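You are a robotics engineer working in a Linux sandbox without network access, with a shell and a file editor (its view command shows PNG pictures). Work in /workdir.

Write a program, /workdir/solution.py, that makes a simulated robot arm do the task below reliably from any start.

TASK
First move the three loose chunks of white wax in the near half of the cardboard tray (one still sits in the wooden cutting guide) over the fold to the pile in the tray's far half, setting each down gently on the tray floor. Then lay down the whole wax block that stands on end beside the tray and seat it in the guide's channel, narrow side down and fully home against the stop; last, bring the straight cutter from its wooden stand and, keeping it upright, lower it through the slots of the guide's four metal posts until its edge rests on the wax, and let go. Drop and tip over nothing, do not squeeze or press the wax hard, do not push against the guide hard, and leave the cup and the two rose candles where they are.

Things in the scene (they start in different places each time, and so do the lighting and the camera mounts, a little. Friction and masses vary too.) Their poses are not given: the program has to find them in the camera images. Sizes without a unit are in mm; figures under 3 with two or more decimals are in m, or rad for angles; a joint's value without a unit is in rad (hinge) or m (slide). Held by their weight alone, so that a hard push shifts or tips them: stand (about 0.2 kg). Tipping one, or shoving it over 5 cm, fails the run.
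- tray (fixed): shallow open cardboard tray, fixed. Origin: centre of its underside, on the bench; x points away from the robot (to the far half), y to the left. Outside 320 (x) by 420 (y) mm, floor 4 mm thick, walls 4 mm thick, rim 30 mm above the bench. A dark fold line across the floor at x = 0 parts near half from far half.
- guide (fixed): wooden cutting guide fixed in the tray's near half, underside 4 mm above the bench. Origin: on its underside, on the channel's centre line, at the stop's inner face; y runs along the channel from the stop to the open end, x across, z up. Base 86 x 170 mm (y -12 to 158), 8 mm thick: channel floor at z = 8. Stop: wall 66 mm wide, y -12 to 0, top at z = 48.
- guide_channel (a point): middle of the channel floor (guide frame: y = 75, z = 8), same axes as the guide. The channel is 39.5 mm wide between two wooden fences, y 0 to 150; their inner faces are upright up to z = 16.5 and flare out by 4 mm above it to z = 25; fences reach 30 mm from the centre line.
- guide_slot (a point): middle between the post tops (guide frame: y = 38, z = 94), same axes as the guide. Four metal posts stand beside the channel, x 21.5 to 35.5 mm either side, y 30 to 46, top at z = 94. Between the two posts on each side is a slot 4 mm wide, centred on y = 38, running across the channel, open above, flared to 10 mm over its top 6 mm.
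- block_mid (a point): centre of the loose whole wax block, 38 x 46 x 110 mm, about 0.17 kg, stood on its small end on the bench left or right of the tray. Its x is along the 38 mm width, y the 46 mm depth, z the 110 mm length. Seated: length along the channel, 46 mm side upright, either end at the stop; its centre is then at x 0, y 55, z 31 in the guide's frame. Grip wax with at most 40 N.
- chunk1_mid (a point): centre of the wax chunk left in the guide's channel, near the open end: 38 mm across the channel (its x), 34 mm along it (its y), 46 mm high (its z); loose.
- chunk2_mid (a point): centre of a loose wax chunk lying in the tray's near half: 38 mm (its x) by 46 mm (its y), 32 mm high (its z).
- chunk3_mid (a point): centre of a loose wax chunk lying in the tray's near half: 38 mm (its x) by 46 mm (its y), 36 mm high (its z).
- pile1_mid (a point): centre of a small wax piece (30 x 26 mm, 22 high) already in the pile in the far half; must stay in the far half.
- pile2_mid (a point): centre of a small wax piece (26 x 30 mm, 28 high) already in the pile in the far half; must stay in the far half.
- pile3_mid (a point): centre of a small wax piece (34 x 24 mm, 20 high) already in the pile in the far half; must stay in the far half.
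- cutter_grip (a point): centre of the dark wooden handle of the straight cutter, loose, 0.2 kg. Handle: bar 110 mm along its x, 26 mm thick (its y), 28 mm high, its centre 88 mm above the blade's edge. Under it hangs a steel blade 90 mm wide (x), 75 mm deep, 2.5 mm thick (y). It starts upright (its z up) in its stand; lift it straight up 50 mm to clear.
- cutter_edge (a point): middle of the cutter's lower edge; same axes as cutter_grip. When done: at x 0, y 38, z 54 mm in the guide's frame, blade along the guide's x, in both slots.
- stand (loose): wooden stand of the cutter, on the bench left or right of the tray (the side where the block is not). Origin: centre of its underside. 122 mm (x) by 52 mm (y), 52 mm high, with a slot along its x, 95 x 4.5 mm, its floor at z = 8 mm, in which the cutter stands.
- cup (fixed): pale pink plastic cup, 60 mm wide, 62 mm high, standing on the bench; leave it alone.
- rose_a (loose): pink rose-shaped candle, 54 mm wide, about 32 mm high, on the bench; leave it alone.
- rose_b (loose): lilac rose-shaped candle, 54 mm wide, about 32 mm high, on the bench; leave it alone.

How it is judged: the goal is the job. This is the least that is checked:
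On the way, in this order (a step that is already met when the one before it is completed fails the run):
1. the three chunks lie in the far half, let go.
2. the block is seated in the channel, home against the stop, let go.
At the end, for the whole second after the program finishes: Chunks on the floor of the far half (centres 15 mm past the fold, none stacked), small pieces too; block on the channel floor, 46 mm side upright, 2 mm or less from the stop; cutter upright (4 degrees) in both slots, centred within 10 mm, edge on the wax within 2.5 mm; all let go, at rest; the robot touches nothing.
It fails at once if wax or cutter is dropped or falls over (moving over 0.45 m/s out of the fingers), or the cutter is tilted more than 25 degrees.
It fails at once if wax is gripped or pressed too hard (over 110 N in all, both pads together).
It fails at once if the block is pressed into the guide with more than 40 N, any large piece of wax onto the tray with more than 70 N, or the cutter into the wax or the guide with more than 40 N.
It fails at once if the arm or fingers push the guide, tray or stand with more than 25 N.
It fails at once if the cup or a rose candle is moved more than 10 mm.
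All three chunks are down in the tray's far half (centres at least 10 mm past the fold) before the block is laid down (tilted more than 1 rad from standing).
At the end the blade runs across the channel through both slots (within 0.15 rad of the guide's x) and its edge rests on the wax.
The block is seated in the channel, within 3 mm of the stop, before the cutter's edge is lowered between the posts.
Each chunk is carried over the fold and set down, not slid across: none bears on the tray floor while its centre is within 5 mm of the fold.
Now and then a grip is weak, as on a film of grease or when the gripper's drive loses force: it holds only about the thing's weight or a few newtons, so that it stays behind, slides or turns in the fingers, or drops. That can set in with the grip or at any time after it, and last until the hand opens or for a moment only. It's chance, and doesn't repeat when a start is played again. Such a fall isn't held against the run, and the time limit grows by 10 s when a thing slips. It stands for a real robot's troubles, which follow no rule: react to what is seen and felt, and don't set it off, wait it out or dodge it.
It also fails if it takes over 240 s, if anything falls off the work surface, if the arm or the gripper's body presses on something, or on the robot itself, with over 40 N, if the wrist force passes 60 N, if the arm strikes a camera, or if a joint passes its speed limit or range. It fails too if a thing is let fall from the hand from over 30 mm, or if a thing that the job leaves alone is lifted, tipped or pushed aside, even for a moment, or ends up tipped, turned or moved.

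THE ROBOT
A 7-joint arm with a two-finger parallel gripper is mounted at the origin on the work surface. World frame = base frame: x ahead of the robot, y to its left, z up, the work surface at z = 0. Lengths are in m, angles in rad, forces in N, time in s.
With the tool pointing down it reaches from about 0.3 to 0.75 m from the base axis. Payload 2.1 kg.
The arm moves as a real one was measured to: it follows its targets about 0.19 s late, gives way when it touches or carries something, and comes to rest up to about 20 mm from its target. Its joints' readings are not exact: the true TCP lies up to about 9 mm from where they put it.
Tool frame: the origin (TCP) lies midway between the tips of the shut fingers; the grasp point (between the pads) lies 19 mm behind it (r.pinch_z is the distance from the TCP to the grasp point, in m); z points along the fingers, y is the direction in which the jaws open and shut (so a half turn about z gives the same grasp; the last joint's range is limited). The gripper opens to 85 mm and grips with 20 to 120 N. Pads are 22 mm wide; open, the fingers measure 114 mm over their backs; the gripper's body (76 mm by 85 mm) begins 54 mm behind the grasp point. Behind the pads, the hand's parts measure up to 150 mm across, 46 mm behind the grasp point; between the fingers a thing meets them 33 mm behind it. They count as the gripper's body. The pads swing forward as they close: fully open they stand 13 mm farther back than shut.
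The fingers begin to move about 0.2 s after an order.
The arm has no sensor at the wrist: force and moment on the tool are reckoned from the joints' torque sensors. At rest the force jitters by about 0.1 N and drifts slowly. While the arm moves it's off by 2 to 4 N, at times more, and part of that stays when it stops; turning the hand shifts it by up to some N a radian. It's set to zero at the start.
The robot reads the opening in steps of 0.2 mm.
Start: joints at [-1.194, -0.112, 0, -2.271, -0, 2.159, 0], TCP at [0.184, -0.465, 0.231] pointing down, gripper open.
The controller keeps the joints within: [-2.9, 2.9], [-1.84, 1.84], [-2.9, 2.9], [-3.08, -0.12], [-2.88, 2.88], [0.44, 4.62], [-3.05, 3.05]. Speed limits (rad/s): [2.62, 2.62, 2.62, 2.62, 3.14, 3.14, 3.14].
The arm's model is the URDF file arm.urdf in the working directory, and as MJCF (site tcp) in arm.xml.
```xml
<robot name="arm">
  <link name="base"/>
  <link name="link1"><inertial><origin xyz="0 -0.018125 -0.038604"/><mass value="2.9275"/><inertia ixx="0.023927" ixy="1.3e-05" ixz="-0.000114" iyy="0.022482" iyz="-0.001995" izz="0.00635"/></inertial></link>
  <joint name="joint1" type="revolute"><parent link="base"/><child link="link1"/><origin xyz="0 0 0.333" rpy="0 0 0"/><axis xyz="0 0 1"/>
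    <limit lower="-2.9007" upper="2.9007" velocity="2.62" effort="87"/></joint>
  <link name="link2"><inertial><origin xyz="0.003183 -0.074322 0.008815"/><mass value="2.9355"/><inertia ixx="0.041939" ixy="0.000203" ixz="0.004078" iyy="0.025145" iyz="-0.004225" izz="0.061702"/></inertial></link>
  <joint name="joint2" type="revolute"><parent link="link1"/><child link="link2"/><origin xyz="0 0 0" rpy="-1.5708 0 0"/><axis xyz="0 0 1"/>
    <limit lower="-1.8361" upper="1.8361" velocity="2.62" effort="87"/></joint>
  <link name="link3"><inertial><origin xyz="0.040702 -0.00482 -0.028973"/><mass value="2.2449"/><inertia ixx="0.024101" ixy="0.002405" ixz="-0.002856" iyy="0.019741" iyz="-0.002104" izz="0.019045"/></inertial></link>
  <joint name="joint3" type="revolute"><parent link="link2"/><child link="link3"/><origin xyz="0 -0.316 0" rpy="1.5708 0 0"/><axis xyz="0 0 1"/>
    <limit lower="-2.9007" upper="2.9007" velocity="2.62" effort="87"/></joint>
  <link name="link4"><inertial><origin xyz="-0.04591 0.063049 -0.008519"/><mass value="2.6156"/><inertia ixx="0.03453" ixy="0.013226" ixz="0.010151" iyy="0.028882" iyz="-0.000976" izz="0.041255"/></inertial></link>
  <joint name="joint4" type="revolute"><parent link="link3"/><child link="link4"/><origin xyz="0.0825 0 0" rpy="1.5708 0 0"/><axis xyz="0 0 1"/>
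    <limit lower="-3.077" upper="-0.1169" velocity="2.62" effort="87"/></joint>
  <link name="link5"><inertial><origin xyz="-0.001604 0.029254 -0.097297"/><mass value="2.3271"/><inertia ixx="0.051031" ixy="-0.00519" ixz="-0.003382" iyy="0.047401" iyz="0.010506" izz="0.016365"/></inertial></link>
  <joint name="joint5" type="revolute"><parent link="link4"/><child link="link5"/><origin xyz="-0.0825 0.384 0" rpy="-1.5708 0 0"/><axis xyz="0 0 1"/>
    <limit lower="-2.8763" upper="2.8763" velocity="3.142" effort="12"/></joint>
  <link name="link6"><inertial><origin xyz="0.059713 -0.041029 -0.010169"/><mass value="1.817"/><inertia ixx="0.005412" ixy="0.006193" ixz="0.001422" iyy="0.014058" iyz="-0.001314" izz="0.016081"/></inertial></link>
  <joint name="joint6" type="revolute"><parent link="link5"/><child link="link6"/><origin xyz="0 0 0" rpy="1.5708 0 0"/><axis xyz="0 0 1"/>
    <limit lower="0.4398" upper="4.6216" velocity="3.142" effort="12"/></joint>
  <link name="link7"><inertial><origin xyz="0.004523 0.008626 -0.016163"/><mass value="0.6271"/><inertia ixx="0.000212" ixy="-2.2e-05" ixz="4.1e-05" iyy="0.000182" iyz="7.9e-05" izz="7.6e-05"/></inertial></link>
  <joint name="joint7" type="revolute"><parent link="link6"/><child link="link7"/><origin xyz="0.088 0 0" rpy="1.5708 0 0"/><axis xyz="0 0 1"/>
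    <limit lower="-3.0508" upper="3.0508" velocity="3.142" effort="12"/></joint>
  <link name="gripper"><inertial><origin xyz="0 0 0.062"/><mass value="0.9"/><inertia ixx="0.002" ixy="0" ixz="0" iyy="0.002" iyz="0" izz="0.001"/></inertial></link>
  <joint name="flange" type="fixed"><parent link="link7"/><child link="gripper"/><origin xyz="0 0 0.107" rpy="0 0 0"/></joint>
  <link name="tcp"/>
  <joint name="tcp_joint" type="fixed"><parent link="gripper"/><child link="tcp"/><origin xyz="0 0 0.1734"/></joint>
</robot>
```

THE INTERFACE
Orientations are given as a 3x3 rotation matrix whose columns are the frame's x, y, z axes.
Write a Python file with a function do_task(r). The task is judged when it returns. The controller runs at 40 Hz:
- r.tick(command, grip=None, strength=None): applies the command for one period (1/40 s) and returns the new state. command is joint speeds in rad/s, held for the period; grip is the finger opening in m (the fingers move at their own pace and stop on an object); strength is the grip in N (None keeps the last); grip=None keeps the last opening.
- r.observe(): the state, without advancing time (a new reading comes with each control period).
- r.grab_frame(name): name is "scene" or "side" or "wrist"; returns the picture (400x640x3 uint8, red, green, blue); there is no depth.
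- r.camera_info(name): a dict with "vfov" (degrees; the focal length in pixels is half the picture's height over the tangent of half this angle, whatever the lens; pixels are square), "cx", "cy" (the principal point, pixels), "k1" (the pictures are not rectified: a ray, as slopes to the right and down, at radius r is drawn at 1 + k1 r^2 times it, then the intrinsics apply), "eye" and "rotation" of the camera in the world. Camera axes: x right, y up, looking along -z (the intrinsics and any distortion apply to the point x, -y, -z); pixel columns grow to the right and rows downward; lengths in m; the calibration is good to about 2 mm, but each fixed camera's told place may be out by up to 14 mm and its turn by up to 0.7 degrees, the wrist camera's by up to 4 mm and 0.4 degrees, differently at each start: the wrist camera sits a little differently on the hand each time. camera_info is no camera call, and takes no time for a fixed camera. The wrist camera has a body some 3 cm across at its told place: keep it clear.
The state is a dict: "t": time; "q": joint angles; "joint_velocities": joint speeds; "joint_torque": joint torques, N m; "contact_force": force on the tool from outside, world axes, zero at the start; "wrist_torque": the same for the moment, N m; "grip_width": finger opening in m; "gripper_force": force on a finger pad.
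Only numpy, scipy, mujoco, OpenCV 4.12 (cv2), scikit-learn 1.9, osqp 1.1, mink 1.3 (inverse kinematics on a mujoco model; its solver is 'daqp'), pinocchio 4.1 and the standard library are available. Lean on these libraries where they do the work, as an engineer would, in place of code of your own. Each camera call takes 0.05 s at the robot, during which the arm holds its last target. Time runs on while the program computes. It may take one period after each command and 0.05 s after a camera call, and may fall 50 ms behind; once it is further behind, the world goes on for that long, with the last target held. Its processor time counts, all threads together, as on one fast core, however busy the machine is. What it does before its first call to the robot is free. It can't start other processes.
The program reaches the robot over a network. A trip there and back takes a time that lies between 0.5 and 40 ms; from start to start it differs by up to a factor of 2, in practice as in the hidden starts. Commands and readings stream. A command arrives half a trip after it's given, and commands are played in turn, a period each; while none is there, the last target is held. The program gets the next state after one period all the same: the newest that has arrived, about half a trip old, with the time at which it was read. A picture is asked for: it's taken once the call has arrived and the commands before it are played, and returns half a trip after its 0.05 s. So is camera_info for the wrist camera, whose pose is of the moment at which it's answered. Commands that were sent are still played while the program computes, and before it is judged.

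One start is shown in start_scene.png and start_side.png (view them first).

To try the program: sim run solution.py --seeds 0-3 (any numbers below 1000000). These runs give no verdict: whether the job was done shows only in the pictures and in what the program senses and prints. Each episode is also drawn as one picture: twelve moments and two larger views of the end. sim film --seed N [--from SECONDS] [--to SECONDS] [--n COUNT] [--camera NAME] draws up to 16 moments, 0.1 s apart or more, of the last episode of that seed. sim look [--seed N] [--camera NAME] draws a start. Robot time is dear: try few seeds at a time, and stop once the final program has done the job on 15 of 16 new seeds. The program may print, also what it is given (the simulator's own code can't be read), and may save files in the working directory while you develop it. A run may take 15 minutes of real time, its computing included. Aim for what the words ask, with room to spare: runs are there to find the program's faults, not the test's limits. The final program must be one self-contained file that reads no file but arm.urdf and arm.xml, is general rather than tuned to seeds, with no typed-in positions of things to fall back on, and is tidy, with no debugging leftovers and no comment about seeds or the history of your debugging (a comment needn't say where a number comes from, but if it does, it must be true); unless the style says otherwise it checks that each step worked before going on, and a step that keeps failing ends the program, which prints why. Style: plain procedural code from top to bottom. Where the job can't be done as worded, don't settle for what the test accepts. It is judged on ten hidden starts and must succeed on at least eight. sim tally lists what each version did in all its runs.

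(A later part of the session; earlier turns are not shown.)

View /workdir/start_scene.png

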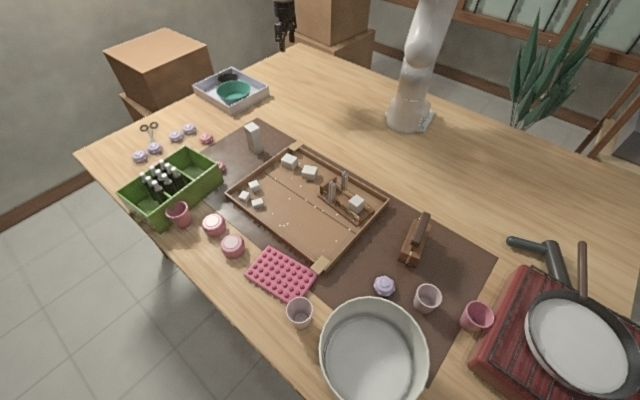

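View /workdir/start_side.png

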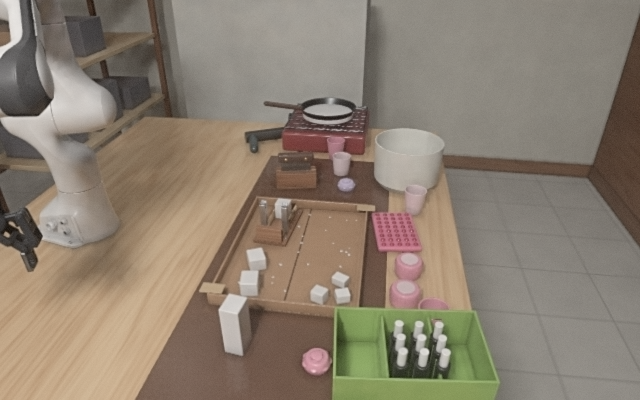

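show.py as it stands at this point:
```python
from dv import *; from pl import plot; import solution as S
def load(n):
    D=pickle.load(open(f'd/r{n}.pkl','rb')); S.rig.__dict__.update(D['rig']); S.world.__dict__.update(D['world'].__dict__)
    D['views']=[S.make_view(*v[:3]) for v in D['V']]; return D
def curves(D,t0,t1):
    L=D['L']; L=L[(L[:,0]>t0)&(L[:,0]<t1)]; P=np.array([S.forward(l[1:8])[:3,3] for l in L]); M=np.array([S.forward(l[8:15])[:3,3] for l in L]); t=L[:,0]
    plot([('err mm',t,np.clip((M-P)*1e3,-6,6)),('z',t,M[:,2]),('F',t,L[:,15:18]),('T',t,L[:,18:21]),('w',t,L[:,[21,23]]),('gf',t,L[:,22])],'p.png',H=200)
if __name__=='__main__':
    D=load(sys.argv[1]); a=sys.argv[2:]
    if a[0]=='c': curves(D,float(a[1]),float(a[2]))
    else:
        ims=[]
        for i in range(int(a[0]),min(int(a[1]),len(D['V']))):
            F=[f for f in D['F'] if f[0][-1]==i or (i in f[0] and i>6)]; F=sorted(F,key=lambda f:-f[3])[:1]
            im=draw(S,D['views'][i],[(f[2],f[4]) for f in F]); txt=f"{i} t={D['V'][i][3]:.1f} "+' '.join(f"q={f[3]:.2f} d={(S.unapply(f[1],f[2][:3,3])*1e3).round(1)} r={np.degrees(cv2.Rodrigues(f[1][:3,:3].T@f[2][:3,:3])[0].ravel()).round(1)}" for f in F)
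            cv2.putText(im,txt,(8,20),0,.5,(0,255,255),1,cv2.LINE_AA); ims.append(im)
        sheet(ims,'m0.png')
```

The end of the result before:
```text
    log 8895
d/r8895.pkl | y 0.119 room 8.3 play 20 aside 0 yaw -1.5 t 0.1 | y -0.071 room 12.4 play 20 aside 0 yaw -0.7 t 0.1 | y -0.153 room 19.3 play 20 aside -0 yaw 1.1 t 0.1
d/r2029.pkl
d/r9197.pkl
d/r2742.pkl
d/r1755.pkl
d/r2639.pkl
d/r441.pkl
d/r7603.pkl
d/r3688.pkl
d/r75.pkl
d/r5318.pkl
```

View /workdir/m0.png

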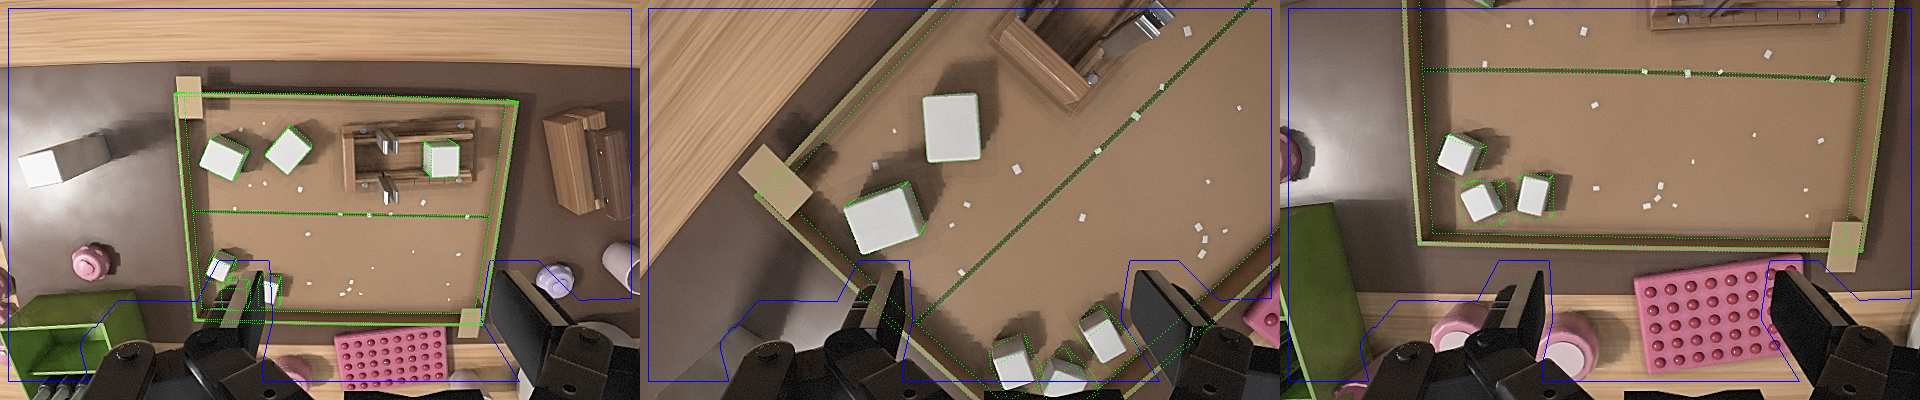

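```bash
cd /workdir; python - <<'E'
from show import *
D=load(8895); W=S.world
for f in D['F']:
    if len(f[4])<=2: print(f[0],np.array(f[4][0][3:6])*2e3,round(f[3],2),'%.2f'%S.agreement([D['views'][i] for i in f[0]],(f[2],f[4]),[(W.guide,S.GUIDE)],9,.004),S.unapply(W.tray,f[2][:3,3]).round(3),round(S.heading(f[2][:3,0]),2))
print(W.block.pose[:3,3])
c=W.chunks[2]
for t,w,m in S.chunk_grasps(c)[::3]: print(S.hand_of(t),S.hand_gap(t,w+.02,S.obstacles(c)),S.reachable(S.hand_of(t)))
E
sim run dev.py --seeds 402
```

```text
[0, 4, 2] [38. 34. 46.] 0.91 0.82 [-0.088  0.119  0.035] 0.08
[0, 4, 2] [38. 34. 46.] 0.9 0.82 [-0.088  0.119  0.035] 0.08
[0, 4, 2] [38. 34. 46.] 0.77 0.57 [-0.086  0.121  0.035] 1.59
[0, 4, 2] [38. 34. 46.] 0.88 0.65 [-0.086  0.121  0.035] 1.66
[0, 2, 4] [38. 46. 32.] 0.97 0.88 [-0.091 -0.071  0.02 ] 0.84
[0, 2, 4] [38. 46. 32.] 0.8 0.57 [-0.08  -0.154  0.02 ] 2.68
[0, 2, 4] [38. 46. 32.] 0.97 0.88 [-0.091 -0.071  0.02 ] 0.84
[0, 2, 4] [38. 46. 32.] 0.98 0.88 [-0.091 -0.071  0.02 ] 0.84
[0, 2, 4] [38. 46. 36.] 0.85 0.68 [-0.092 -0.071  0.022] 0.85
[0, 2, 4] [38. 46. 36.] 0.83 0.61 [-0.08  -0.153  0.022] 2.68
[0, 2, 4] [38. 46. 36.] 0.84 0.68 [-0.092 -0.071  0.022] 0.85
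[0, 2, 4] [38. 46. 36.] 0.83 0.62 [-0.08  -0.153  0.022] 2.68
[0, 2, 4] [38. 46. 32.] 0.8 0.57 [-0.08  -0.154  0.02 ] 2.68
[0, 2, 4] [38. 46. 32.] 0.82 0.60 [-0.08  -0.154  0.02 ] 2.68
[0, 2, 4] [38. 46. 32.] 0.82 0.58 [-0.08  -0.154  0.02 ] 2.69
[0, 2, 4] [38. 46. 32.] 0.45 0.20 [-0.075 -0.152  0.02 ] 1.1
[0, 2, 4] [38. 46. 36.] 0.83 0.61 [-0.08  -0.153  0.022] 2.68
[0, 2, 4] [38. 46. 36.] 0.83 0.62 [-0.08  -0.153  0.022] 2.68
[0, 2, 4] [38. 46. 36.] 0.82 0.61 [-0.08  -0.153  0.022] 2.68
[0, 2, 4] [38. 46. 36.] 0.48 0.22 [-0.075 -0.151  0.022] 1.11
[1] [ 38.  46. 110.] 0.9 0.68 [-0.082 -0.34   0.055] 0.17
[1] [ 38.  46. 110.] 0.9 0.68 [-0.082 -0.34   0.055] 0.17
[1] [ 38.  46. 110.] 0.89 0.68 [-0.082 -0.34   0.055] 0.15
[1] [ 38.  46. 110.] 0.9 0.68 [-0.082 -0.34   0.055] 0.17
[5] [ 38.  46. 110.] 0.33 0.14 [0.026 0.402 0.055] 0.23
[5] [ 38.  46. 110.] 0.39 0.14 [0.028 0.404 0.055] 0.46
[5] [ 38.  46. 110.] 0.31 0.17 [0.026 0.397 0.055] 1.75
[5] [ 38.  46. 110.] 0.39 0.27 [0.043 0.406 0.055] 0.19
[5, 0] [122.  52.  52.] 0.81 0.59 [-0.088  0.306  0.   ] 0.34
[5, 0] [122.  52.  52.] 0.48 0.33 [-0.144  0.249  0.   ] -0.01
[5, 0] [122.  52.  52.] 0.5 0.34 [-0.144  0.249  0.   ] -0.01
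[5, 0] [122.  52.  52.] 0.78 0.57 [-0.088  0.306  0.   ] 0.34
[5, 0] [122.  52.  52.] 0.49 0.34 [-0.144  0.249  0.   ] -0.01
[ 0.4838 -0.3198  0.055 ]
[ 0.4894 -0.1331  0.0143  1.1118  0.    ] 0.019262779164118553 True
[ 0.4894 -0.1331  0.0193  1.1118  0.    ] 0.024262779164118557 True
[ 0.4894 -0.1331  0.0143 -2.0298  0.    ] 0.019262779164118553 True
[ 0.4894 -0.1331  0.0193 -2.0298  0.    ] 0.024262779164118557 True
[ 0.4894 -0.1331  0.0132  2.6826  0.    ] 0.004910585983072285 True
[ 0.4894 -0.1331  0.0182  2.6826  0.    ] 0.004910585983072285 True
[ 0.4894 -0.1331  0.0132 -0.459   0.    ] 0.004910585983072285 True
[ 0.4894 -0.1331  0.0182 -0.459   0.    ] 0.004910585983072285 True
seed 402: ran (110.35 s, 4.28 s of it while the program computed)
  peaks (forces smoothed over 0.04 s; joint_speed as a share of its limit): {'wrist_N': 5.97, 'joint_speed': 0.51}
  printed:
      15.1 s  camera calibrated on 98 pairs of marks, to 0.08 mm
              32.0 touched miss [0.5 0.1 9.2] Fpk [ 4.1  0.9 11. ]
      34.1 s  the guide chunk lies in the far half
      39.7 s  poor grip: 38 mm, 8 N
              52.1 touched miss [ 1.1 -0.   9.6] Fpk [1.8 0.9 3.5]
      54.4 s  the first loose chunk lies in the far half
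              65.9 touched miss [ 0.6 -0.2  9.4] Fpk [1.4 1.3 5.1]
      68.1 s  the second loose chunk lies in the far half
              84.2 touched miss [0.6 0.2 9.8] Fpk [1.7 0.8 6.1]
              85.6 touched miss [-0.5 15.9  0.8] Fpk [2.7 7.2 5.4]
      87.7 s  the block is seated, 0.4 mm from the stop
              103.6 touched miss [ 2.3  0.6 10.3] Fpk [ 3.8  2.  12.6]
     108.7 s  the cutter rests on the wax, 2.1 mm off centre
     108.7 s  done
    WEAK [39.625] [39.675] 7.947623133659363
    log 4519
seed 402 drawn, picture: /workdir/pics/film_43_402.png
1 run
```

```bash
cd /workdir; python - <<'E'
from show import *
for n in (8895,4519):
    D=load(n)
    for f in D['F']:
        if len(f[4])==5: print(n,len(f[0]),round(f[3],2),f[1][:2,3].round(3),f[2][:2,3].round(4),round(S.heading(f[2][:3,0]),3))
E
cat > t13.py <<'E'
from show import *
k=int(sys.argv[1]); rng=np.random.default_rng(k)
for n in sys.argv[2:]:
    D=load(n); R=S.rig; cal=(R.mount,R.offsets)
    Vs=[S.make_view(np.uint8(np.clip(v[0]+rng.normal(0,2,v[0].shape),0,255)),v[1]+rng.normal(0,1e-4,7),v[2]) for v in D['V'][:7]]
    m=np.eye(4); m[:3,3]=[-.0758,.0175,-.1418]; m[:3,:3]=cv2.Rodrigues(np.array([2.0569,-2.06,-.3135]))[0]; R.mount,R.offsets=m,S.JOINT_OFFSETS
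    it=iter(Vs); S.look_at=lambda *a,**k:next(it); S.say=lambda t:0; o=[]
    S.sure=lambda n,f,*a:(o.append('%.2f'%f[1]),f[0])[1]
    S.survey(); W=S.world
    print(n,*o,'tray',W.tray[:2,3].round(3),'guide',W.guide[:2,3].round(4),*[c.pose[:2,3].round(3) for c in W.chunks],W.block.pose[:2,3].round(3),W.stand[:2,3].round(3),len(W.pile))
E
for i in 0 1 2 3; do OMP_NUM_THREADS=1 python t13.py $i 8895 4519 8895 4519 > o$i.txt & done; wait; cat o[0-3].txt
```

```text
8895 1 0.46 [ 0.57 -0.02] [ 0.5706 -0.0188] -0.011
8895 1 0.54 [0.57 0.02] [0.5713 0.021 ] -0.016
8895 1 0.38 [ 0.57 -0.02] [ 0.5717 -0.0172] -0.024
8895 1 0.47 [0.575 0.1  ] [0.5743 0.1019] -0.031
8895 1 0.45 [ 0.57  -0.025] [ 0.5704 -0.0257] -0.011
8895 1 0.6 [0.57 0.02] [0.5711 0.021 ] -0.012
8895 1 0.49 [ 0.57 -0.01] [ 0.5706 -0.0062] -0.033
8895 1 0.62 [0.57  0.015] [0.5711 0.0183] -0.033
8895 5 0.67 [ 0.57 -0.02] [ 0.5715 -0.0194] -0.019
8895 5 0.9 [0.57 0.02] [0.5723 0.0184] -0.019
8895 5 0.67 [ 0.57 -0.02] [ 0.5716 -0.0192] -0.019
8895 5 0.74 [0.575 0.04 ] [0.5727 0.0406] -0.018
8895 5 0.64 [0.575 0.1  ] [0.5738 0.1007] -0.019
8895 5 0.67 [ 0.57  -0.025] [ 0.5714 -0.0259] -0.019
8895 5 0.56 [0.57  0.015] [0.5714 0.0176] -0.03
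8895 5 0.57 [0.57 0.09] [0.573  0.0892] -0.014
4519 1 0.46 [ 0.57 -0.02] [ 0.5706 -0.0188] -0.011
4519 1 0.54 [0.57 0.02] [0.5713 0.021 ] -0.016
4519 1 0.38 [ 0.57 -0.02] [ 0.5717 -0.0172] -0.024
4519 1 0.47 [0.575 0.1  ] [0.5743 0.1019] -0.031
4519 1 0.45 [ 0.57  -0.025] [ 0.5704 -0.0257] -0.011
4519 1 0.6 [0.57 0.02] [0.5711 0.021 ] -0.012
4519 1 0.49 [ 0.57 -0.01] [ 0.5706 -0.0062] -0.033
4519 1 0.62 [0.57  0.015] [0.5711 0.0183] -0.033
4519 5 0.67 [ 0.57  -0.025] [ 0.5714 -0.0255] -0.019
4519 5 0.9 [0.57 0.02] [0.5722 0.0184] -0.018
4519 5 0.67 [ 0.57 -0.02] [ 0.5715 -0.0191] -0.018
4519 5 0.75 [0.575 0.04 ] [0.5726 0.0406] -0.018
4519 5 0.65 [0.575 0.1  ] [0.5737 0.1004] -0.019
4519 5 0.67 [ 0.57  -0.025] [ 0.5714 -0.0259] -0.018
4519 5 0.55 [0.57  0.015] [0.5713 0.0177] -0.029
4519 5 0.58 [0.57 0.09] [0.573  0.0894] -0.014
8895 0.64 0.90 0.70 0.91 0.74 0.98 0.85 0.90 0.80 tray [0.572 0.018] guide [0.493  0.0307] [0.486 0.138] [ 0.48  -0.051] [ 0.489 -0.133] [ 0.483 -0.32 ] [0.49  0.326] 3
4519 0.62 0.89 0.72 0.91 0.74 0.97 0.86 0.91 0.78 tray [0.573 0.018] guide [0.4933 0.0307] [0.487 0.139] [ 0.48  -0.051] [ 0.49  -0.133] [ 0.484 -0.32 ] [0.49  0.327] 3
8895 0.61 0.90 0.70 0.90 0.74 0.97 0.82 0.90 0.79 tray [0.572 0.018] guide [0.4929 0.0306] [0.486 0.138] [ 0.48  -0.051] [ 0.49  -0.134] [ 0.484 -0.32 ] [0.49  0.326] 3
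4519 0.64 0.90 0.71 0.91 0.74 0.97 0.86 0.91 0.79 tray [0.572 0.019] guide [0.4927 0.0308] [0.486 0.139] [ 0.479 -0.051] [ 0.489 -0.133] [ 0.484 -0.319] [0.489 0.326] 3
8895 0.65 0.90 0.70 0.90 0.74 0.98 0.84 0.90 0.79 tray [0.572 0.018] guide [0.493  0.0302] [0.486 0.138] [ 0.48  -0.051] [ 0.489 -0.133] [ 0.483 -0.32 ] [0.49  0.326] 3
4519 0.62 0.90 0.72 0.90 0.75 0.98 0.86 0.91 0.80 tray [0.572 0.019] guide [0.4926 0.031 ] [0.486 0.139] [ 0.479 -0.05 ] [ 0.489 -0.133] [ 0.484 -0.319] [0.489 0.327] 3
8895 0.62 0.90 0.69 0.90 0.74 0.96 0.83 0.90 0.80 tray [0.572 0.019] guide [0.4931 0.0311] [0.486 0.139] [ 0.48 -0.05] [ 0.49  -0.133] [ 0.484 -0.319] [0.489 0.327] 3
4519 0.64 0.89 0.70 0.92 0.74 0.97 0.86 0.91 0.77 tray [0.572 0.019] guide [0.4932 0.0308] [0.487 0.139] [ 0.48  -0.051] [ 0.49  -0.133] [ 0.484 -0.32 ] [0.49  0.327] 3
8895 0.55 0.89 0.70 0.91 0.75 0.97 0.82 0.90 0.80 tray [0.572 0.019] guide [0.493  0.0308] [0.486 0.139] [ 0.48  -0.051] [ 0.49  -0.134] [ 0.484 -0.32 ] [0.49  0.327] 3
4519 0.61 0.90 0.71 0.90 0.74 0.96 0.85 0.91 0.79 tray [0.572 0.019] guide [0.493  0.0309] [0.486 0.139] [ 0.48  -0.051] [ 0.49  -0.133] [ 0.484 -0.319] [0.49  0.327] 3
8895 0.63 0.90 0.70 0.90 0.75 0.96 0.84 0.90 0.81 tray [0.572 0.018] guide [0.493  0.0301] [0.487 0.138] [ 0.48  -0.051] [ 0.489 -0.133] [ 0.483 -0.32 ] [0.49  0.326] 3
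4519 0.61 0.89 0.71 0.90 0.75 0.96 0.87 0.91 0.76 tray [0.573 0.018] guide [0.4935 0.0302] [0.487 0.138] [ 0.48  -0.051] [ 0.489 -0.133] [ 0.484 -0.321] [0.491 0.326] 3
8895 0.65 0.90 0.70 0.90 0.74 0.96 0.84 0.90 0.77 tray [0.572 0.018] guide [0.4931 0.0305] [0.487 0.138] [ 0.48  -0.051] [ 0.489 -0.133] [ 0.484 -0.32 ] [0.49  0.326] 3
4519 0.62 0.90 0.71 0.91 0.75 0.96 0.87 0.91 0.79 tray [0.572 0.018] guide [0.4928 0.0307] [0.486 0.139] [ 0.48  -0.051] [ 0.489 -0.133] [ 0.484 -0.32 ] [0.489 0.326] 3
8895 0.57 0.90 0.70 0.90 0.74 0.97 0.84 0.90 0.80 tray [0.572 0.019] guide [0.4932 0.0313] [0.487 0.139] [ 0.48 -0.05] [ 0.49  -0.132] [ 0.484 -0.32 ] [0.49  0.327] 3
4519 0.66 0.89 0.71 0.91 0.74 0.98 0.84 0.91 0.77 tray [0.572 0.018] guide [0.4932 0.0308] [0.487 0.139] [ 0.48  -0.051] [ 0.49  -0.133] [ 0.484 -0.32 ] [0.49  0.326] 3
```

```bash
cd /workdir && cat src/3_vision.py && cat t10.py t11.py t13.py && ls d | head -100
```

```bash
cd /workdir && cat src/1_head.py src/2_motion.py; sim tally
```

```bash
cd /workdir && cat src/4_task.py
```

```text
# ---------------------------------------------------------------- seeing

LYINGS = [make_pose(rotvec=turn) for turn in ((0, 0, 0), (np.pi / 2, 0, 0), (0, np.pi / 2, 0))]


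def make_view(image, reading, opening):
    """A wrist picture with the joint readings it was taken at, and where the hand hides the scene."""
    view = SimpleNamespace(image=image, reading=reading, smooth=cv2.GaussianBlur(np.float32(image), (0, 0), 0.7),
                           edge_maps=None)
    hidden = np.ones(image.shape[:2], np.uint8)
    hidden[4:-14, 4:-4] = 0
    for part in hand_model(opening)[2:-1]:
        corners = np.array(part[:3]) + np.array(list(product(SIDES, repeat=3))) * part[3:6]
        corners[:, 2] = np.maximum(corners[:, 2], -0.07)
        cv2.fillConvexPoly(hidden, cv2.convexHull(np.int32(project(rig.mount, corners))), 1)
    view.free = cv2.dilate(hidden, np.ones((9, 9), np.uint8)) == 0
    red, green, blue = cv2.split(view.smooth)
    view.white = (np.minimum(green, blue) > 0.8 * red) & (np.maximum(green, blue) < 1.1 * red) & (red > 90)
    return view


def camera_pose(view):
    return forward(view.reading + rig.offsets) @ rig.mount


def project(camera, points):
    local = unapply(camera, points)
    slopes = local[..., :2] * [1, -1] / np.maximum(-local[..., 2:], 1e-3)
    square = np.minimum(slopes[..., :1] ** 2 + slopes[..., 1:] ** 2, 2.0)
    return slopes * (1 + rig.k1 * square) * rig.focal + rig.centre


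def pixel_rays(pixels):
    drawn = slopes = (pixels - rig.centre) / rig.focal
    for _ in range(8):
        slopes = drawn / (1 + rig.k1 * (slopes ** 2).sum(1, keepdims=True))
    return np.c_[slopes * [1, -1], -np.ones(len(slopes))]


def pixel_index(view, pixels):
    """Rows and columns of the pixels; those outside the picture go to its border, which is not free."""
    rows, columns = view.free.shape
    return (np.clip(pixels[..., 1] + 0.5, 0, rows - 1).astype(int),
            np.clip(pixels[..., 0] + 0.5, 0, columns - 1).astype(int))


def crumb_pixels(view):
    """Centres of the small pale specks on a plain brown ground."""
    ground = np.float32(cv2.medianBlur(view.image, 21))
    paler = view.image[..., 2] - ground[..., 2]
    found = []
    for x, y, w, h, area in cv2.connectedComponentsWithStats(np.uint8(paler > 35))[2][1:]:
        if not (5 <= area < 130 and max(w, h) < 15 and area > 0.4 * w * h and view.free[y:y + h, x:x + w].all()):
            continue
        red, _, blue = ground[y + h // 2, x + w // 2]
        patch = paler[y - 3:y + h + 3, x - 3:x + w + 3]
        if red > max(90, 1.25 * blue) and np.abs(np.r_[patch[0], patch[-1], patch[:, 0], patch[:, -1]]).max() < 22:
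            moments = cv2.moments(np.clip(patch - 12, 0, 40))
            found.append([x - 3 + moments["m10"] / moments["m00"], y - 3 + moments["m01"] / moments["m00"]])
    return np.reshape(found, (-1, 2))


def calibrate(views):
    """Refine the camera's mount and the joint offsets until all views agree on the tray's wax crumbs."""
    rays = [pixel_rays(crumb_pixels(view)) for view in views]
    owner = np.repeat(np.arange(len(views)), [len(r) for r in rays])
    spread = np.r_[[0.003] * 3, [0.005] * 3, 1e-5, [0.0015] * 5, 1e-5]

    def crumbs(change):
        mount = rig.mount @ make_pose(change[:3], change[3:6])
        places = []
        for view, ray in zip(views, rays):
            camera = forward(view.reading + rig.offsets + change[6:]) @ mount
            ray = ray @ camera[:3, :3].T
            places.append(camera[:2, 3] + ray[:, :2] * (FLOOR + 0.0007 - camera[2, 3]) / ray[:, 2:])
        return np.vstack(places)

    def misfit(scaled):
        places = crumbs(scaled * spread)
        return np.r_[(places[pairs[:, 0]] - places[pairs[:, 1]]).ravel() * 1000, 0.3 * scaled]

    scaled = np.zeros(len(spread))
    for reach in (0.010, 0.004, 0.0015):
        pairs = cKDTree(crumbs(scaled * spread)).query_pairs(reach, output_type="ndarray")
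        pairs = pairs[owner[pairs[:, 0]] != owner[pairs[:, 1]]]
        if len(pairs) < 25:
            raise RuntimeError("too few marks on the tray floor to calibrate the wrist camera")
        scaled = least_squares(misfit, scaled, loss="soft_l1", f_scale=0.3, max_nfev=15).x
    left = np.median(np.abs(misfit(scaled)[:-len(spread)]))
    change = scaled * spread
    rig.mount = rig.mount @ make_pose(change[:3], change[3:6])
    rig.offsets = rig.offsets + change[6:]
    return len(pairs), left


@lru_cache(maxsize=None)
def edge_samples(model, spacing):
    """Points along every edge's rounding axis: place, direction, both face normals, radius, box number."""
    rows = []
    axes = np.eye(3)
    for number, part in enumerate(np.array(model)):
        core = part[3:6] - part[6]
        for along, a, b in product(range(3), SIDES, SIDES):
            first, second = a * axes[along - 1], b * axes[along - 2]
            count = int(round(2 * core[along] / spacing))
            for share in (np.arange(count) + 0.5) / max(count, 1) * 2 - 1:
                place = part[:3] + (first + second + share * axes[along]) * core
                rows.append(np.r_[place, axes[along], first, second, part[6], number])
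    return np.split(np.array(rows), [3, 6, 9, 12, 13], axis=1)


def blocked(points, eye, model):
    """For each point and each box: does the box lie between the point and the eye?"""
    parts = np.array(model)
    half = parts[:, 3:6] - 0.0004
    step = 1 / (eye - points + 1e-12)[:, None]
    a, b = (parts[:, :3] - half - points[:, None]) * step, (parts[:, :3] + half - points[:, None]) * step
    return np.maximum(np.minimum(a, b).max(2), 0) < np.maximum(a, b).min(2)


def visible_edges(pose, model, camera, spacing, others=()):
    """Points on the model's edges that the camera sees (in the model's frame), their normals in the picture,
    and which of them lie on a box's outline."""
    place, along, first, second, radius, number = edge_samples(model, spacing)
    eye = unapply(pose, camera[:3, 3])
    sight = eye - place
    a, b = (sight * first).sum(1, keepdims=True), (sight * second).sum(1, keepdims=True)
    crease = (a > 0) & (b > 0)
    outward = np.where(crease, first + second, first * np.abs(b) + second * np.abs(a))
    points = place + radius * outward / (np.linalg.norm(outward, axis=1, keepdims=True) + 1e-12)
    keep = (((a > 0) | (b > 0)) & ~(crease & (radius > 0.003)))[:, 0]
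    if len(model) > 1:
        keep &= ~(blocked(points, eye, model) & (number != np.arange(len(model)))).any(1)
    for other_pose, other in others:
        keep &= ~blocked(unapply(other_pose, apply(pose, points)), unapply(other_pose, camera[:3, 3]), other).any(1)
    points, along = points[keep], along[keep]
    run = project(camera, apply(pose, points + 0.001 * along)) - project(camera, apply(pose, points))
    return points, run[:, ::-1] * [1, -1] / (np.linalg.norm(run, axis=1, keepdims=True) + 1e-12), ~crease[keep, 0]


def edge_maps(view):
    """For eight directions, how much more of an edge each pixel is than its surroundings."""
    if view.edge_maps is None:
        gx, gy = (cv2.Sobel(view.smooth, -1, dx, 1 - dx, scale=1 / 8) for dx in (1, 0))
        xx, xy, yy = (cv2.transform(u * v, np.ones((1, 3))) for u, v in ((gx, gx), (gx, gy), (gy, gy)))
        maps = []
        for angle in np.arange(8) * np.pi / 8:
            c, s = float(np.cos(angle)), float(np.sin(angle))
            across = c * c * xx + 2 * c * s * xy + s * s * yy
            strength = np.sqrt(np.maximum(3 * across - 2 * (xx + yy), 0))
            strength = cv2.GaussianBlur(strength / (strength + 12), (0, 0), 1.5)
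            maps.append((strength - cv2.blur(strength, (21, 21))) * view.free)
        view.edge_maps = np.array(maps)
    return view.edge_maps


def search(views, model, turns, places, spacing, count, tile=0.06):
    """The poses, out of all turns at all places, whose edges best meet those in the views."""
    tiles = np.unique(np.floor(places / tile), axis=0, return_inverse=True)[1].ravel()
    cameras = [camera_pose(view) for view in views]
    ranked = []
    for number, turn in product(range(tiles.max() + 1), turns):
        group = places[tiles == number]
        middle = make_pose(group.mean(0)) @ turn
        score, total = np.zeros(len(group)), 0
        for view, camera in zip(views, cameras):
            points, normals, _ = visible_edges(middle, model, camera, spacing)
            pixels = project(camera, group[:, None] + apply(turn, points))
            bins = np.round(np.arctan2(normals[:, 1], normals[:, 0]) * 8 / np.pi).astype(int) % 8
            score += edge_maps(view)[(bins, *pixel_index(view, pixels))].sum(1)
            total += len(points)
        ranked.append((score.max() / max(total, 1) ** 0.5, make_pose(group[score.argmax()]) @ turn))
    return [pose for _, pose in sorted(ranked, key=lambda entry: -entry[0])[:count]]


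def match_edges(view, camera, thing, others, reach, spacing):
    """Pair the thing's visible edge points with the picture's edges, looking along their normals.

    Returns the points, their normals, the paired pixels, which points found an edge, and for the
    outline's points whether that edge is close.
    """
    points, normals, outline = visible_edges(*thing, camera, spacing, others)
    pixels = project(camera, apply(thing[0], points))
    seen = view.free[pixel_index(view, pixels)]
    points, normals, outline, pixels = points[seen], normals[seen], outline[seen], pixels[seen]
    if not len(points):
        return points, normals, pixels, outline, outline
    steps = np.arange(-reach - 1, reach + 1.25, 0.5)
    line = pixels[:, None] + steps[:, None] * normals[:, None]
    beside = (normals[:, ::-1] * [1, -1])[:, None]
    profile = sum(cv2.remap(view.smooth, np.float32(line + k * beside), None, cv2.INTER_LINEAR) for k in (-2, 0, 2)) / 3
    slope = np.linalg.norm(profile[:, 2:] - profile[:, :-2], axis=2)
    peaks = (slope[:, 1:-1] >= slope[:, :-2]) & (slope[:, 1:-1] > slope[:, 2:]) & (slope[:, 1:-1] > 4)
    best = (peaks * slope[:, 1:-1] * np.exp(-(steps[2:-2] / reach) ** 2)).argmax(1)
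    rows = np.arange(len(points))
    before, top, after = (slope[rows, best + k] for k in range(3))
    offset = steps[best + 2] + 0.25 * (after - before) / np.maximum(2 * top - before - after, 1e-6)
    hit = peaks[rows, best]
    close = max(1.1, 0.0006 * rig.focal / np.linalg.norm(thing[0][:3, 3] - camera[:3, 3]))
    return points, normals, pixels + offset[:, None] * normals, hit, (hit & (np.abs(offset) < close))[outline]


def agreement(views, thing, others, reach, spacing):
    """The share of the thing's visible outline that lies on the strongest edge within reach in the pictures."""
    on_edge = np.concatenate([match_edges(v, camera_pose(v), thing, others, reach, spacing)[-1] for v in views])
    return on_edge.sum() / max(len(on_edge), 0.2 * len(edge_samples(thing[1], spacing)[0]) / len(thing[1]))


def fit(views, pose, model, free, others=(), reaches=(5, 3, 2), spacing=0.004):
    """Refine a pose along its free axes (rows of shift and turn, in its own frame).

    Returns the pose and its agreement with the pictures.
    """
    cameras = [camera_pose(view) for view in views]

    def moved(amounts):
        change = amounts @ free
        return pose @ make_pose(change[:3] / 1000, change[3:] / 50)

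    def misfit(amounts):
        trial = moved(amounts)
        errors = [((project(camera, apply(trial, points[hit])) - pixels[hit]) * normals[hit]).sum(1)
                  for camera, (points, normals, pixels, hit, _) in zip(cameras, matches)]
        return np.concatenate([*errors, 0.05 * amounts])

    for reach in reaches:
        matches = [match_edges(v, c, (pose, model), others, reach, spacing) for v, c in zip(views, cameras)]
        pose = moved(least_squares(misfit, np.zeros(len(free)), loss="cauchy", f_scale=reach / 4, max_nfev=8).x)
    return pose, agreement(views, (pose, model), others, 2.5, spacing)


def level_axes(pose):
    """The free axes of a thing that lies on a level surface."""
    return np.kron(np.eye(2), pose[:3, :3])[[0, 1, 5]]


def best_fit(views, poses, model, others=(), spacing=0.004, reach=2.5):
    """Fit from each pose and keep the best; judged with a long reach, faint edges count for little."""
    fits = [fit(views, pose, model, level_axes(pose), others, spacing=spacing) for pose in poses]
    return max(fits, key=lambda f: agreement(views, (f[0], model), others, reach, spacing), default=(None, 0.0))


def yaw_turns(yaws):
    return [level_pose(0, 0, 0, yaw) for yaw in yaws]


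def shown_and_white(views, places):
    """Which of the points some view shows, and which look white in every view that shows them."""
    shown, white = np.zeros(len(places), bool), np.ones(len(places), bool)
    for view in views:
        index = pixel_index(view, project(camera_pose(view), places))
        shown |= view.free[index]
        white &= view.white[index] | ~view.free[index]
    return shown, white


def white_cores(views, places, offsets):
    """The places that look white at all the offsets from them."""
    for offset in offsets:
        shown, white = shown_and_white(views, places + offset)
        places = places[shown & white]
    return places


def find_wax(views, size, places, others, lyings=LYINGS[:1]):
    """The best pose and its quality for a piece of wax over the places, resting in one of the given ways."""
    model, poses = wax_model(size), []
    for lying in lyings:
        half = np.abs(lying[2, :3]) @ size / 2
        top = grid((-0.007, 0.007), (-0.007, 0.007), 0.007) + [0, 0, half]
        centres = white_cores(views, places + [0, 0, half], top)
        if len(centres):
            turns = [turn @ lying for turn in yaw_turns(np.arange(0, np.pi, np.pi / 20))]
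            poses += search(views, model, turns, centres, 0.009, 4)
    return best_fit(views, poses, model, others, reach=9)


def find_tilted_wax(views, size, around, others):
    """The same for a piece that leans on something: start from the lump of space that looks white from all sides."""
    step = 0.005
    corner = np.r_[around[:2] - [0.15, 0.22], 0.012]
    cells = corner + step * np.argwhere(np.ones((60, 88, 24)))
    cells = white_cores(views, cells, 0.009 * np.vstack([np.eye(3), -np.eye(3)]))
    cells = cells[distances(cells, others) > 0.006]
    if len(cells) < 10:
        return None, 0.0
    index = tuple(np.round((cells - corner) / step).astype(int).T)
    space = np.zeros((60, 88, 24), bool)
    space[index] = True
    lumps = label(space)[0][index]
    lump = cells[lumps == np.bincount(lumps).argmax()]
    lengthwise = np.eye(4)
    lengthwise[:3, :3] = np.linalg.eigh(np.cov(lump.T))[1]
    lengthwise[:3, 0] *= np.linalg.det(lengthwise)
    rolls = yaw_turns(np.arange(6) * np.pi / 6)
    turns = [lengthwise @ roll for roll in rolls] + [roll @ lying for roll in rolls for lying in LYINGS]
    fits = [fit(views, make_pose(lump.mean(0)) @ turn, wax_model(size), np.eye(6), others, (12, 10, 7, 5, 3, 2), 0.008)
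            for turn in turns]
    return max(fits, key=lambda entry: entry[1])


def find_tray(views):
    places = grid(REACH, (-0.15, 0.15), 0.005)
    poses = search(views[:1], TRAY, yaw_turns(np.arange(-0.3, 0.31, 0.02)), places, 0.06, 8, tile=0.2)
    return best_fit(views, poses, TRAY, spacing=0.012)


def find_guide(views):
    """The guide lies along the tray's near half, either way round."""
    poses = []
    for side in SIDES:
        places = apply(world.tray, grid((-0.12, -0.04), np.array([-0.135, 0.135]) - side * 0.073, 0.0025))
        yaws = heading(side * world.tray[:3, 0]) + np.arange(-0.33, 0.34, 0.03)
        poses += search(views[:1], GUIDE, yaw_turns(yaws), places + [0, 0, FLOOR], 0.022, 4, tile=0.15)
    return best_fit(views, poses, GUIDE, spacing=0.008)


def polish_guide(views, others):
    """Its many parallel edges can hold a fit a little off, so start again from all around it."""
    nudges = [(0, 0), (0.002, 0), (-0.002, 0), (0, 0.003), (0, -0.003)]
    return best_fit(views, [world.guide @ level_pose(x, y, 0, 0) for x, y in nudges], GUIDE, others, spacing=0.005)


def bench_places(side, step):
    return apply(world.tray, grid((-0.2, 0.1), np.sort(side * np.array([0.24, 0.46])), step))


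def find_stand(views, side):
    turns = yaw_turns(np.arange(-np.pi / 2, np.pi / 2, np.pi / 36))
    poses = search(views, CUTTER_IN_STAND, turns, bench_places(side, 0.005), 0.03, 5, tile=0.2)
    return best_fit(views, poses, CUTTER_IN_STAND)


def find_pile(views):
    """Boxes around whatever wax lies in the tray's far half, and around any floor there that no view shows."""
    step = 0.002
    places = grid((0, 0.154), (-0.204, 0.204), step)
    _, taken = shown_and_white(views, apply(world.tray, places + [0, 0, FLOOR + 0.018]))
    taken = np.uint8(taken).reshape(len(np.unique(places[:, 1])), -1)
    taken = cv2.morphologyEx(taken, cv2.MORPH_OPEN, np.ones((6, 6), np.uint8))
    pile = []
    for outline in cv2.findContours(taken, cv2.RETR_EXTERNAL, cv2.CHAIN_APPROX_SIMPLE)[0]:
        centre, size, angle = cv2.minAreaRect(outline)
        pose = level_pose(*(places[0, :2] + np.array(centre) * step), FLOOR + 0.014, np.radians(angle))
        pile.append((world.tray @ pose, wax_model((*(np.array(size) * step + 0.006), 0.028))))
    return pile


from show import *
import glob
fs=sorted(glob.glob('d/r*.pkl'))[int(sys.argv[1])::4]
for fn in fs:
    D=load(fn[3:-4]); V=D['views']; R=S.rig; cal=(R.mount,R.offsets)
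    m=np.eye(4); m[:3,3]=[-.0758,.0175,-.1418]; m[:3,:3]=cv2.Rodrigues(np.array([2.0569,-2.06,-.3135]))[0]; R.mount,R.offsets=m,S.JOINT_OFFSETS
    t=time.process_time(); a=S.find_tray(V[:1]); t=time.process_time()-t; R.mount,R.offsets=cal
    bf=S.fit; F=[]; S.fit=lambda *a,**k:(F.append(bf(*a,**k)),F[-1])[1]
    vs=[V[i] for i in (0,2,3,4,6)]; b=S.find_tray(vs); S.world.tray=b[0]
    riv=lambda best:max([f[1] for f in F if np.linalg.norm(f[0][:2,3]-best[0][:2,3])>.003],default=0)
    rt=riv(b); F.clear(); g=S.find_guide(vs); rg=riv(g); S.fit=bf
    print(fn,'rough %.2f off %.1f t %.1f'%(a[1],np.linalg.norm(a[0][:2,3]-b[0][:2,3])*1e3,t),'tray %.2f rival %.2f'%(b[1],rt),b[0][:2,3].round(3),'guide %.2f rival %.2f'%(g[1],rg),S.unapply(b[0],g[0][:3,3])[:2].round(3))
from show import *
import glob
for fn in sorted(glob.glob('d/r*.pkl'))[int(sys.argv[1])::4]:
    D=load(fn[3:-4]); Vs=D['views']; g0=getattr(D['world'],'guide',None); it=iter(Vs); S.look_at=lambda *a,**k:next(it); S.say=lambda t:0; S.calibrate=lambda v:(0,0); o=[]
    S.sure=lambda n,f,*a:(o.append('%s %.2f'%(n[:5],f[1])),f[0])[1]
    t=time.process_time(); S.survey(); W=S.world
    print(fn,*o,'t %.0f'%(time.process_time()-t),None if g0 is None else (S.unapply(g0,S.apply(W.guide,[0,.04,0]))*1e3-[0,40,0])[:2].round(1),len(W.pile))
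from show import *
k=int(sys.argv[1]); rng=np.random.default_rng(k)
for n in sys.argv[2:]:
    D=load(n); R=S.rig; cal=(R.mount,R.offsets)
    Vs=[S.make_view(np.uint8(np.clip(v[0]+rng.normal(0,2,v[0].shape),0,255)),v[1]+rng.normal(0,1e-4,7),v[2]) for v in D['V'][:7]]
    m=np.eye(4); m[:3,3]=[-.0758,.0175,-.1418]; m[:3,:3]=cv2.Rodrigues(np.array([2.0569,-2.06,-.3135]))[0]; R.mount,R.offsets=m,S.JOINT_OFFSETS
    it=iter(Vs); S.look_at=lambda *a,**k:next(it); S.say=lambda t:0; o=[]
    S.sure=lambda n,f,*a:(o.append('%.2f'%f[1]),f[0])[1]
    S.survey(); W=S.world
    print(n,*o,'tray',W.tray[:2,3].round(3),'guide',W.guide[:2,3].round(4),*[c.pose[:2,3].round(3) for c in W.chunks],W.block.pose[:2,3].round(3),W.stand[:2,3].round(3),len(W.pile))
ex1_0.pkl
ex1_1.pkl
ex2_2.pkl
ex2_3.pkl
ex2_4.pkl
r0.pkl
r1691.pkl
r1755.pkl
r2029.pkl
r204.pkl
r2253.pkl
r2361.pkl
r2639.pkl
r2742.pkl
r36.pkl
r3688.pkl
r441.pkl
r4519.pkl
r5318.pkl
r6128.pkl
r6935.pkl
r7241.pkl
r75.pkl
r7525.pkl
r7603.pkl
r8174.pkl
r829.pkl
r8840.pkl
r8895.pkl
r9197.pkl
r9928.pkl
```

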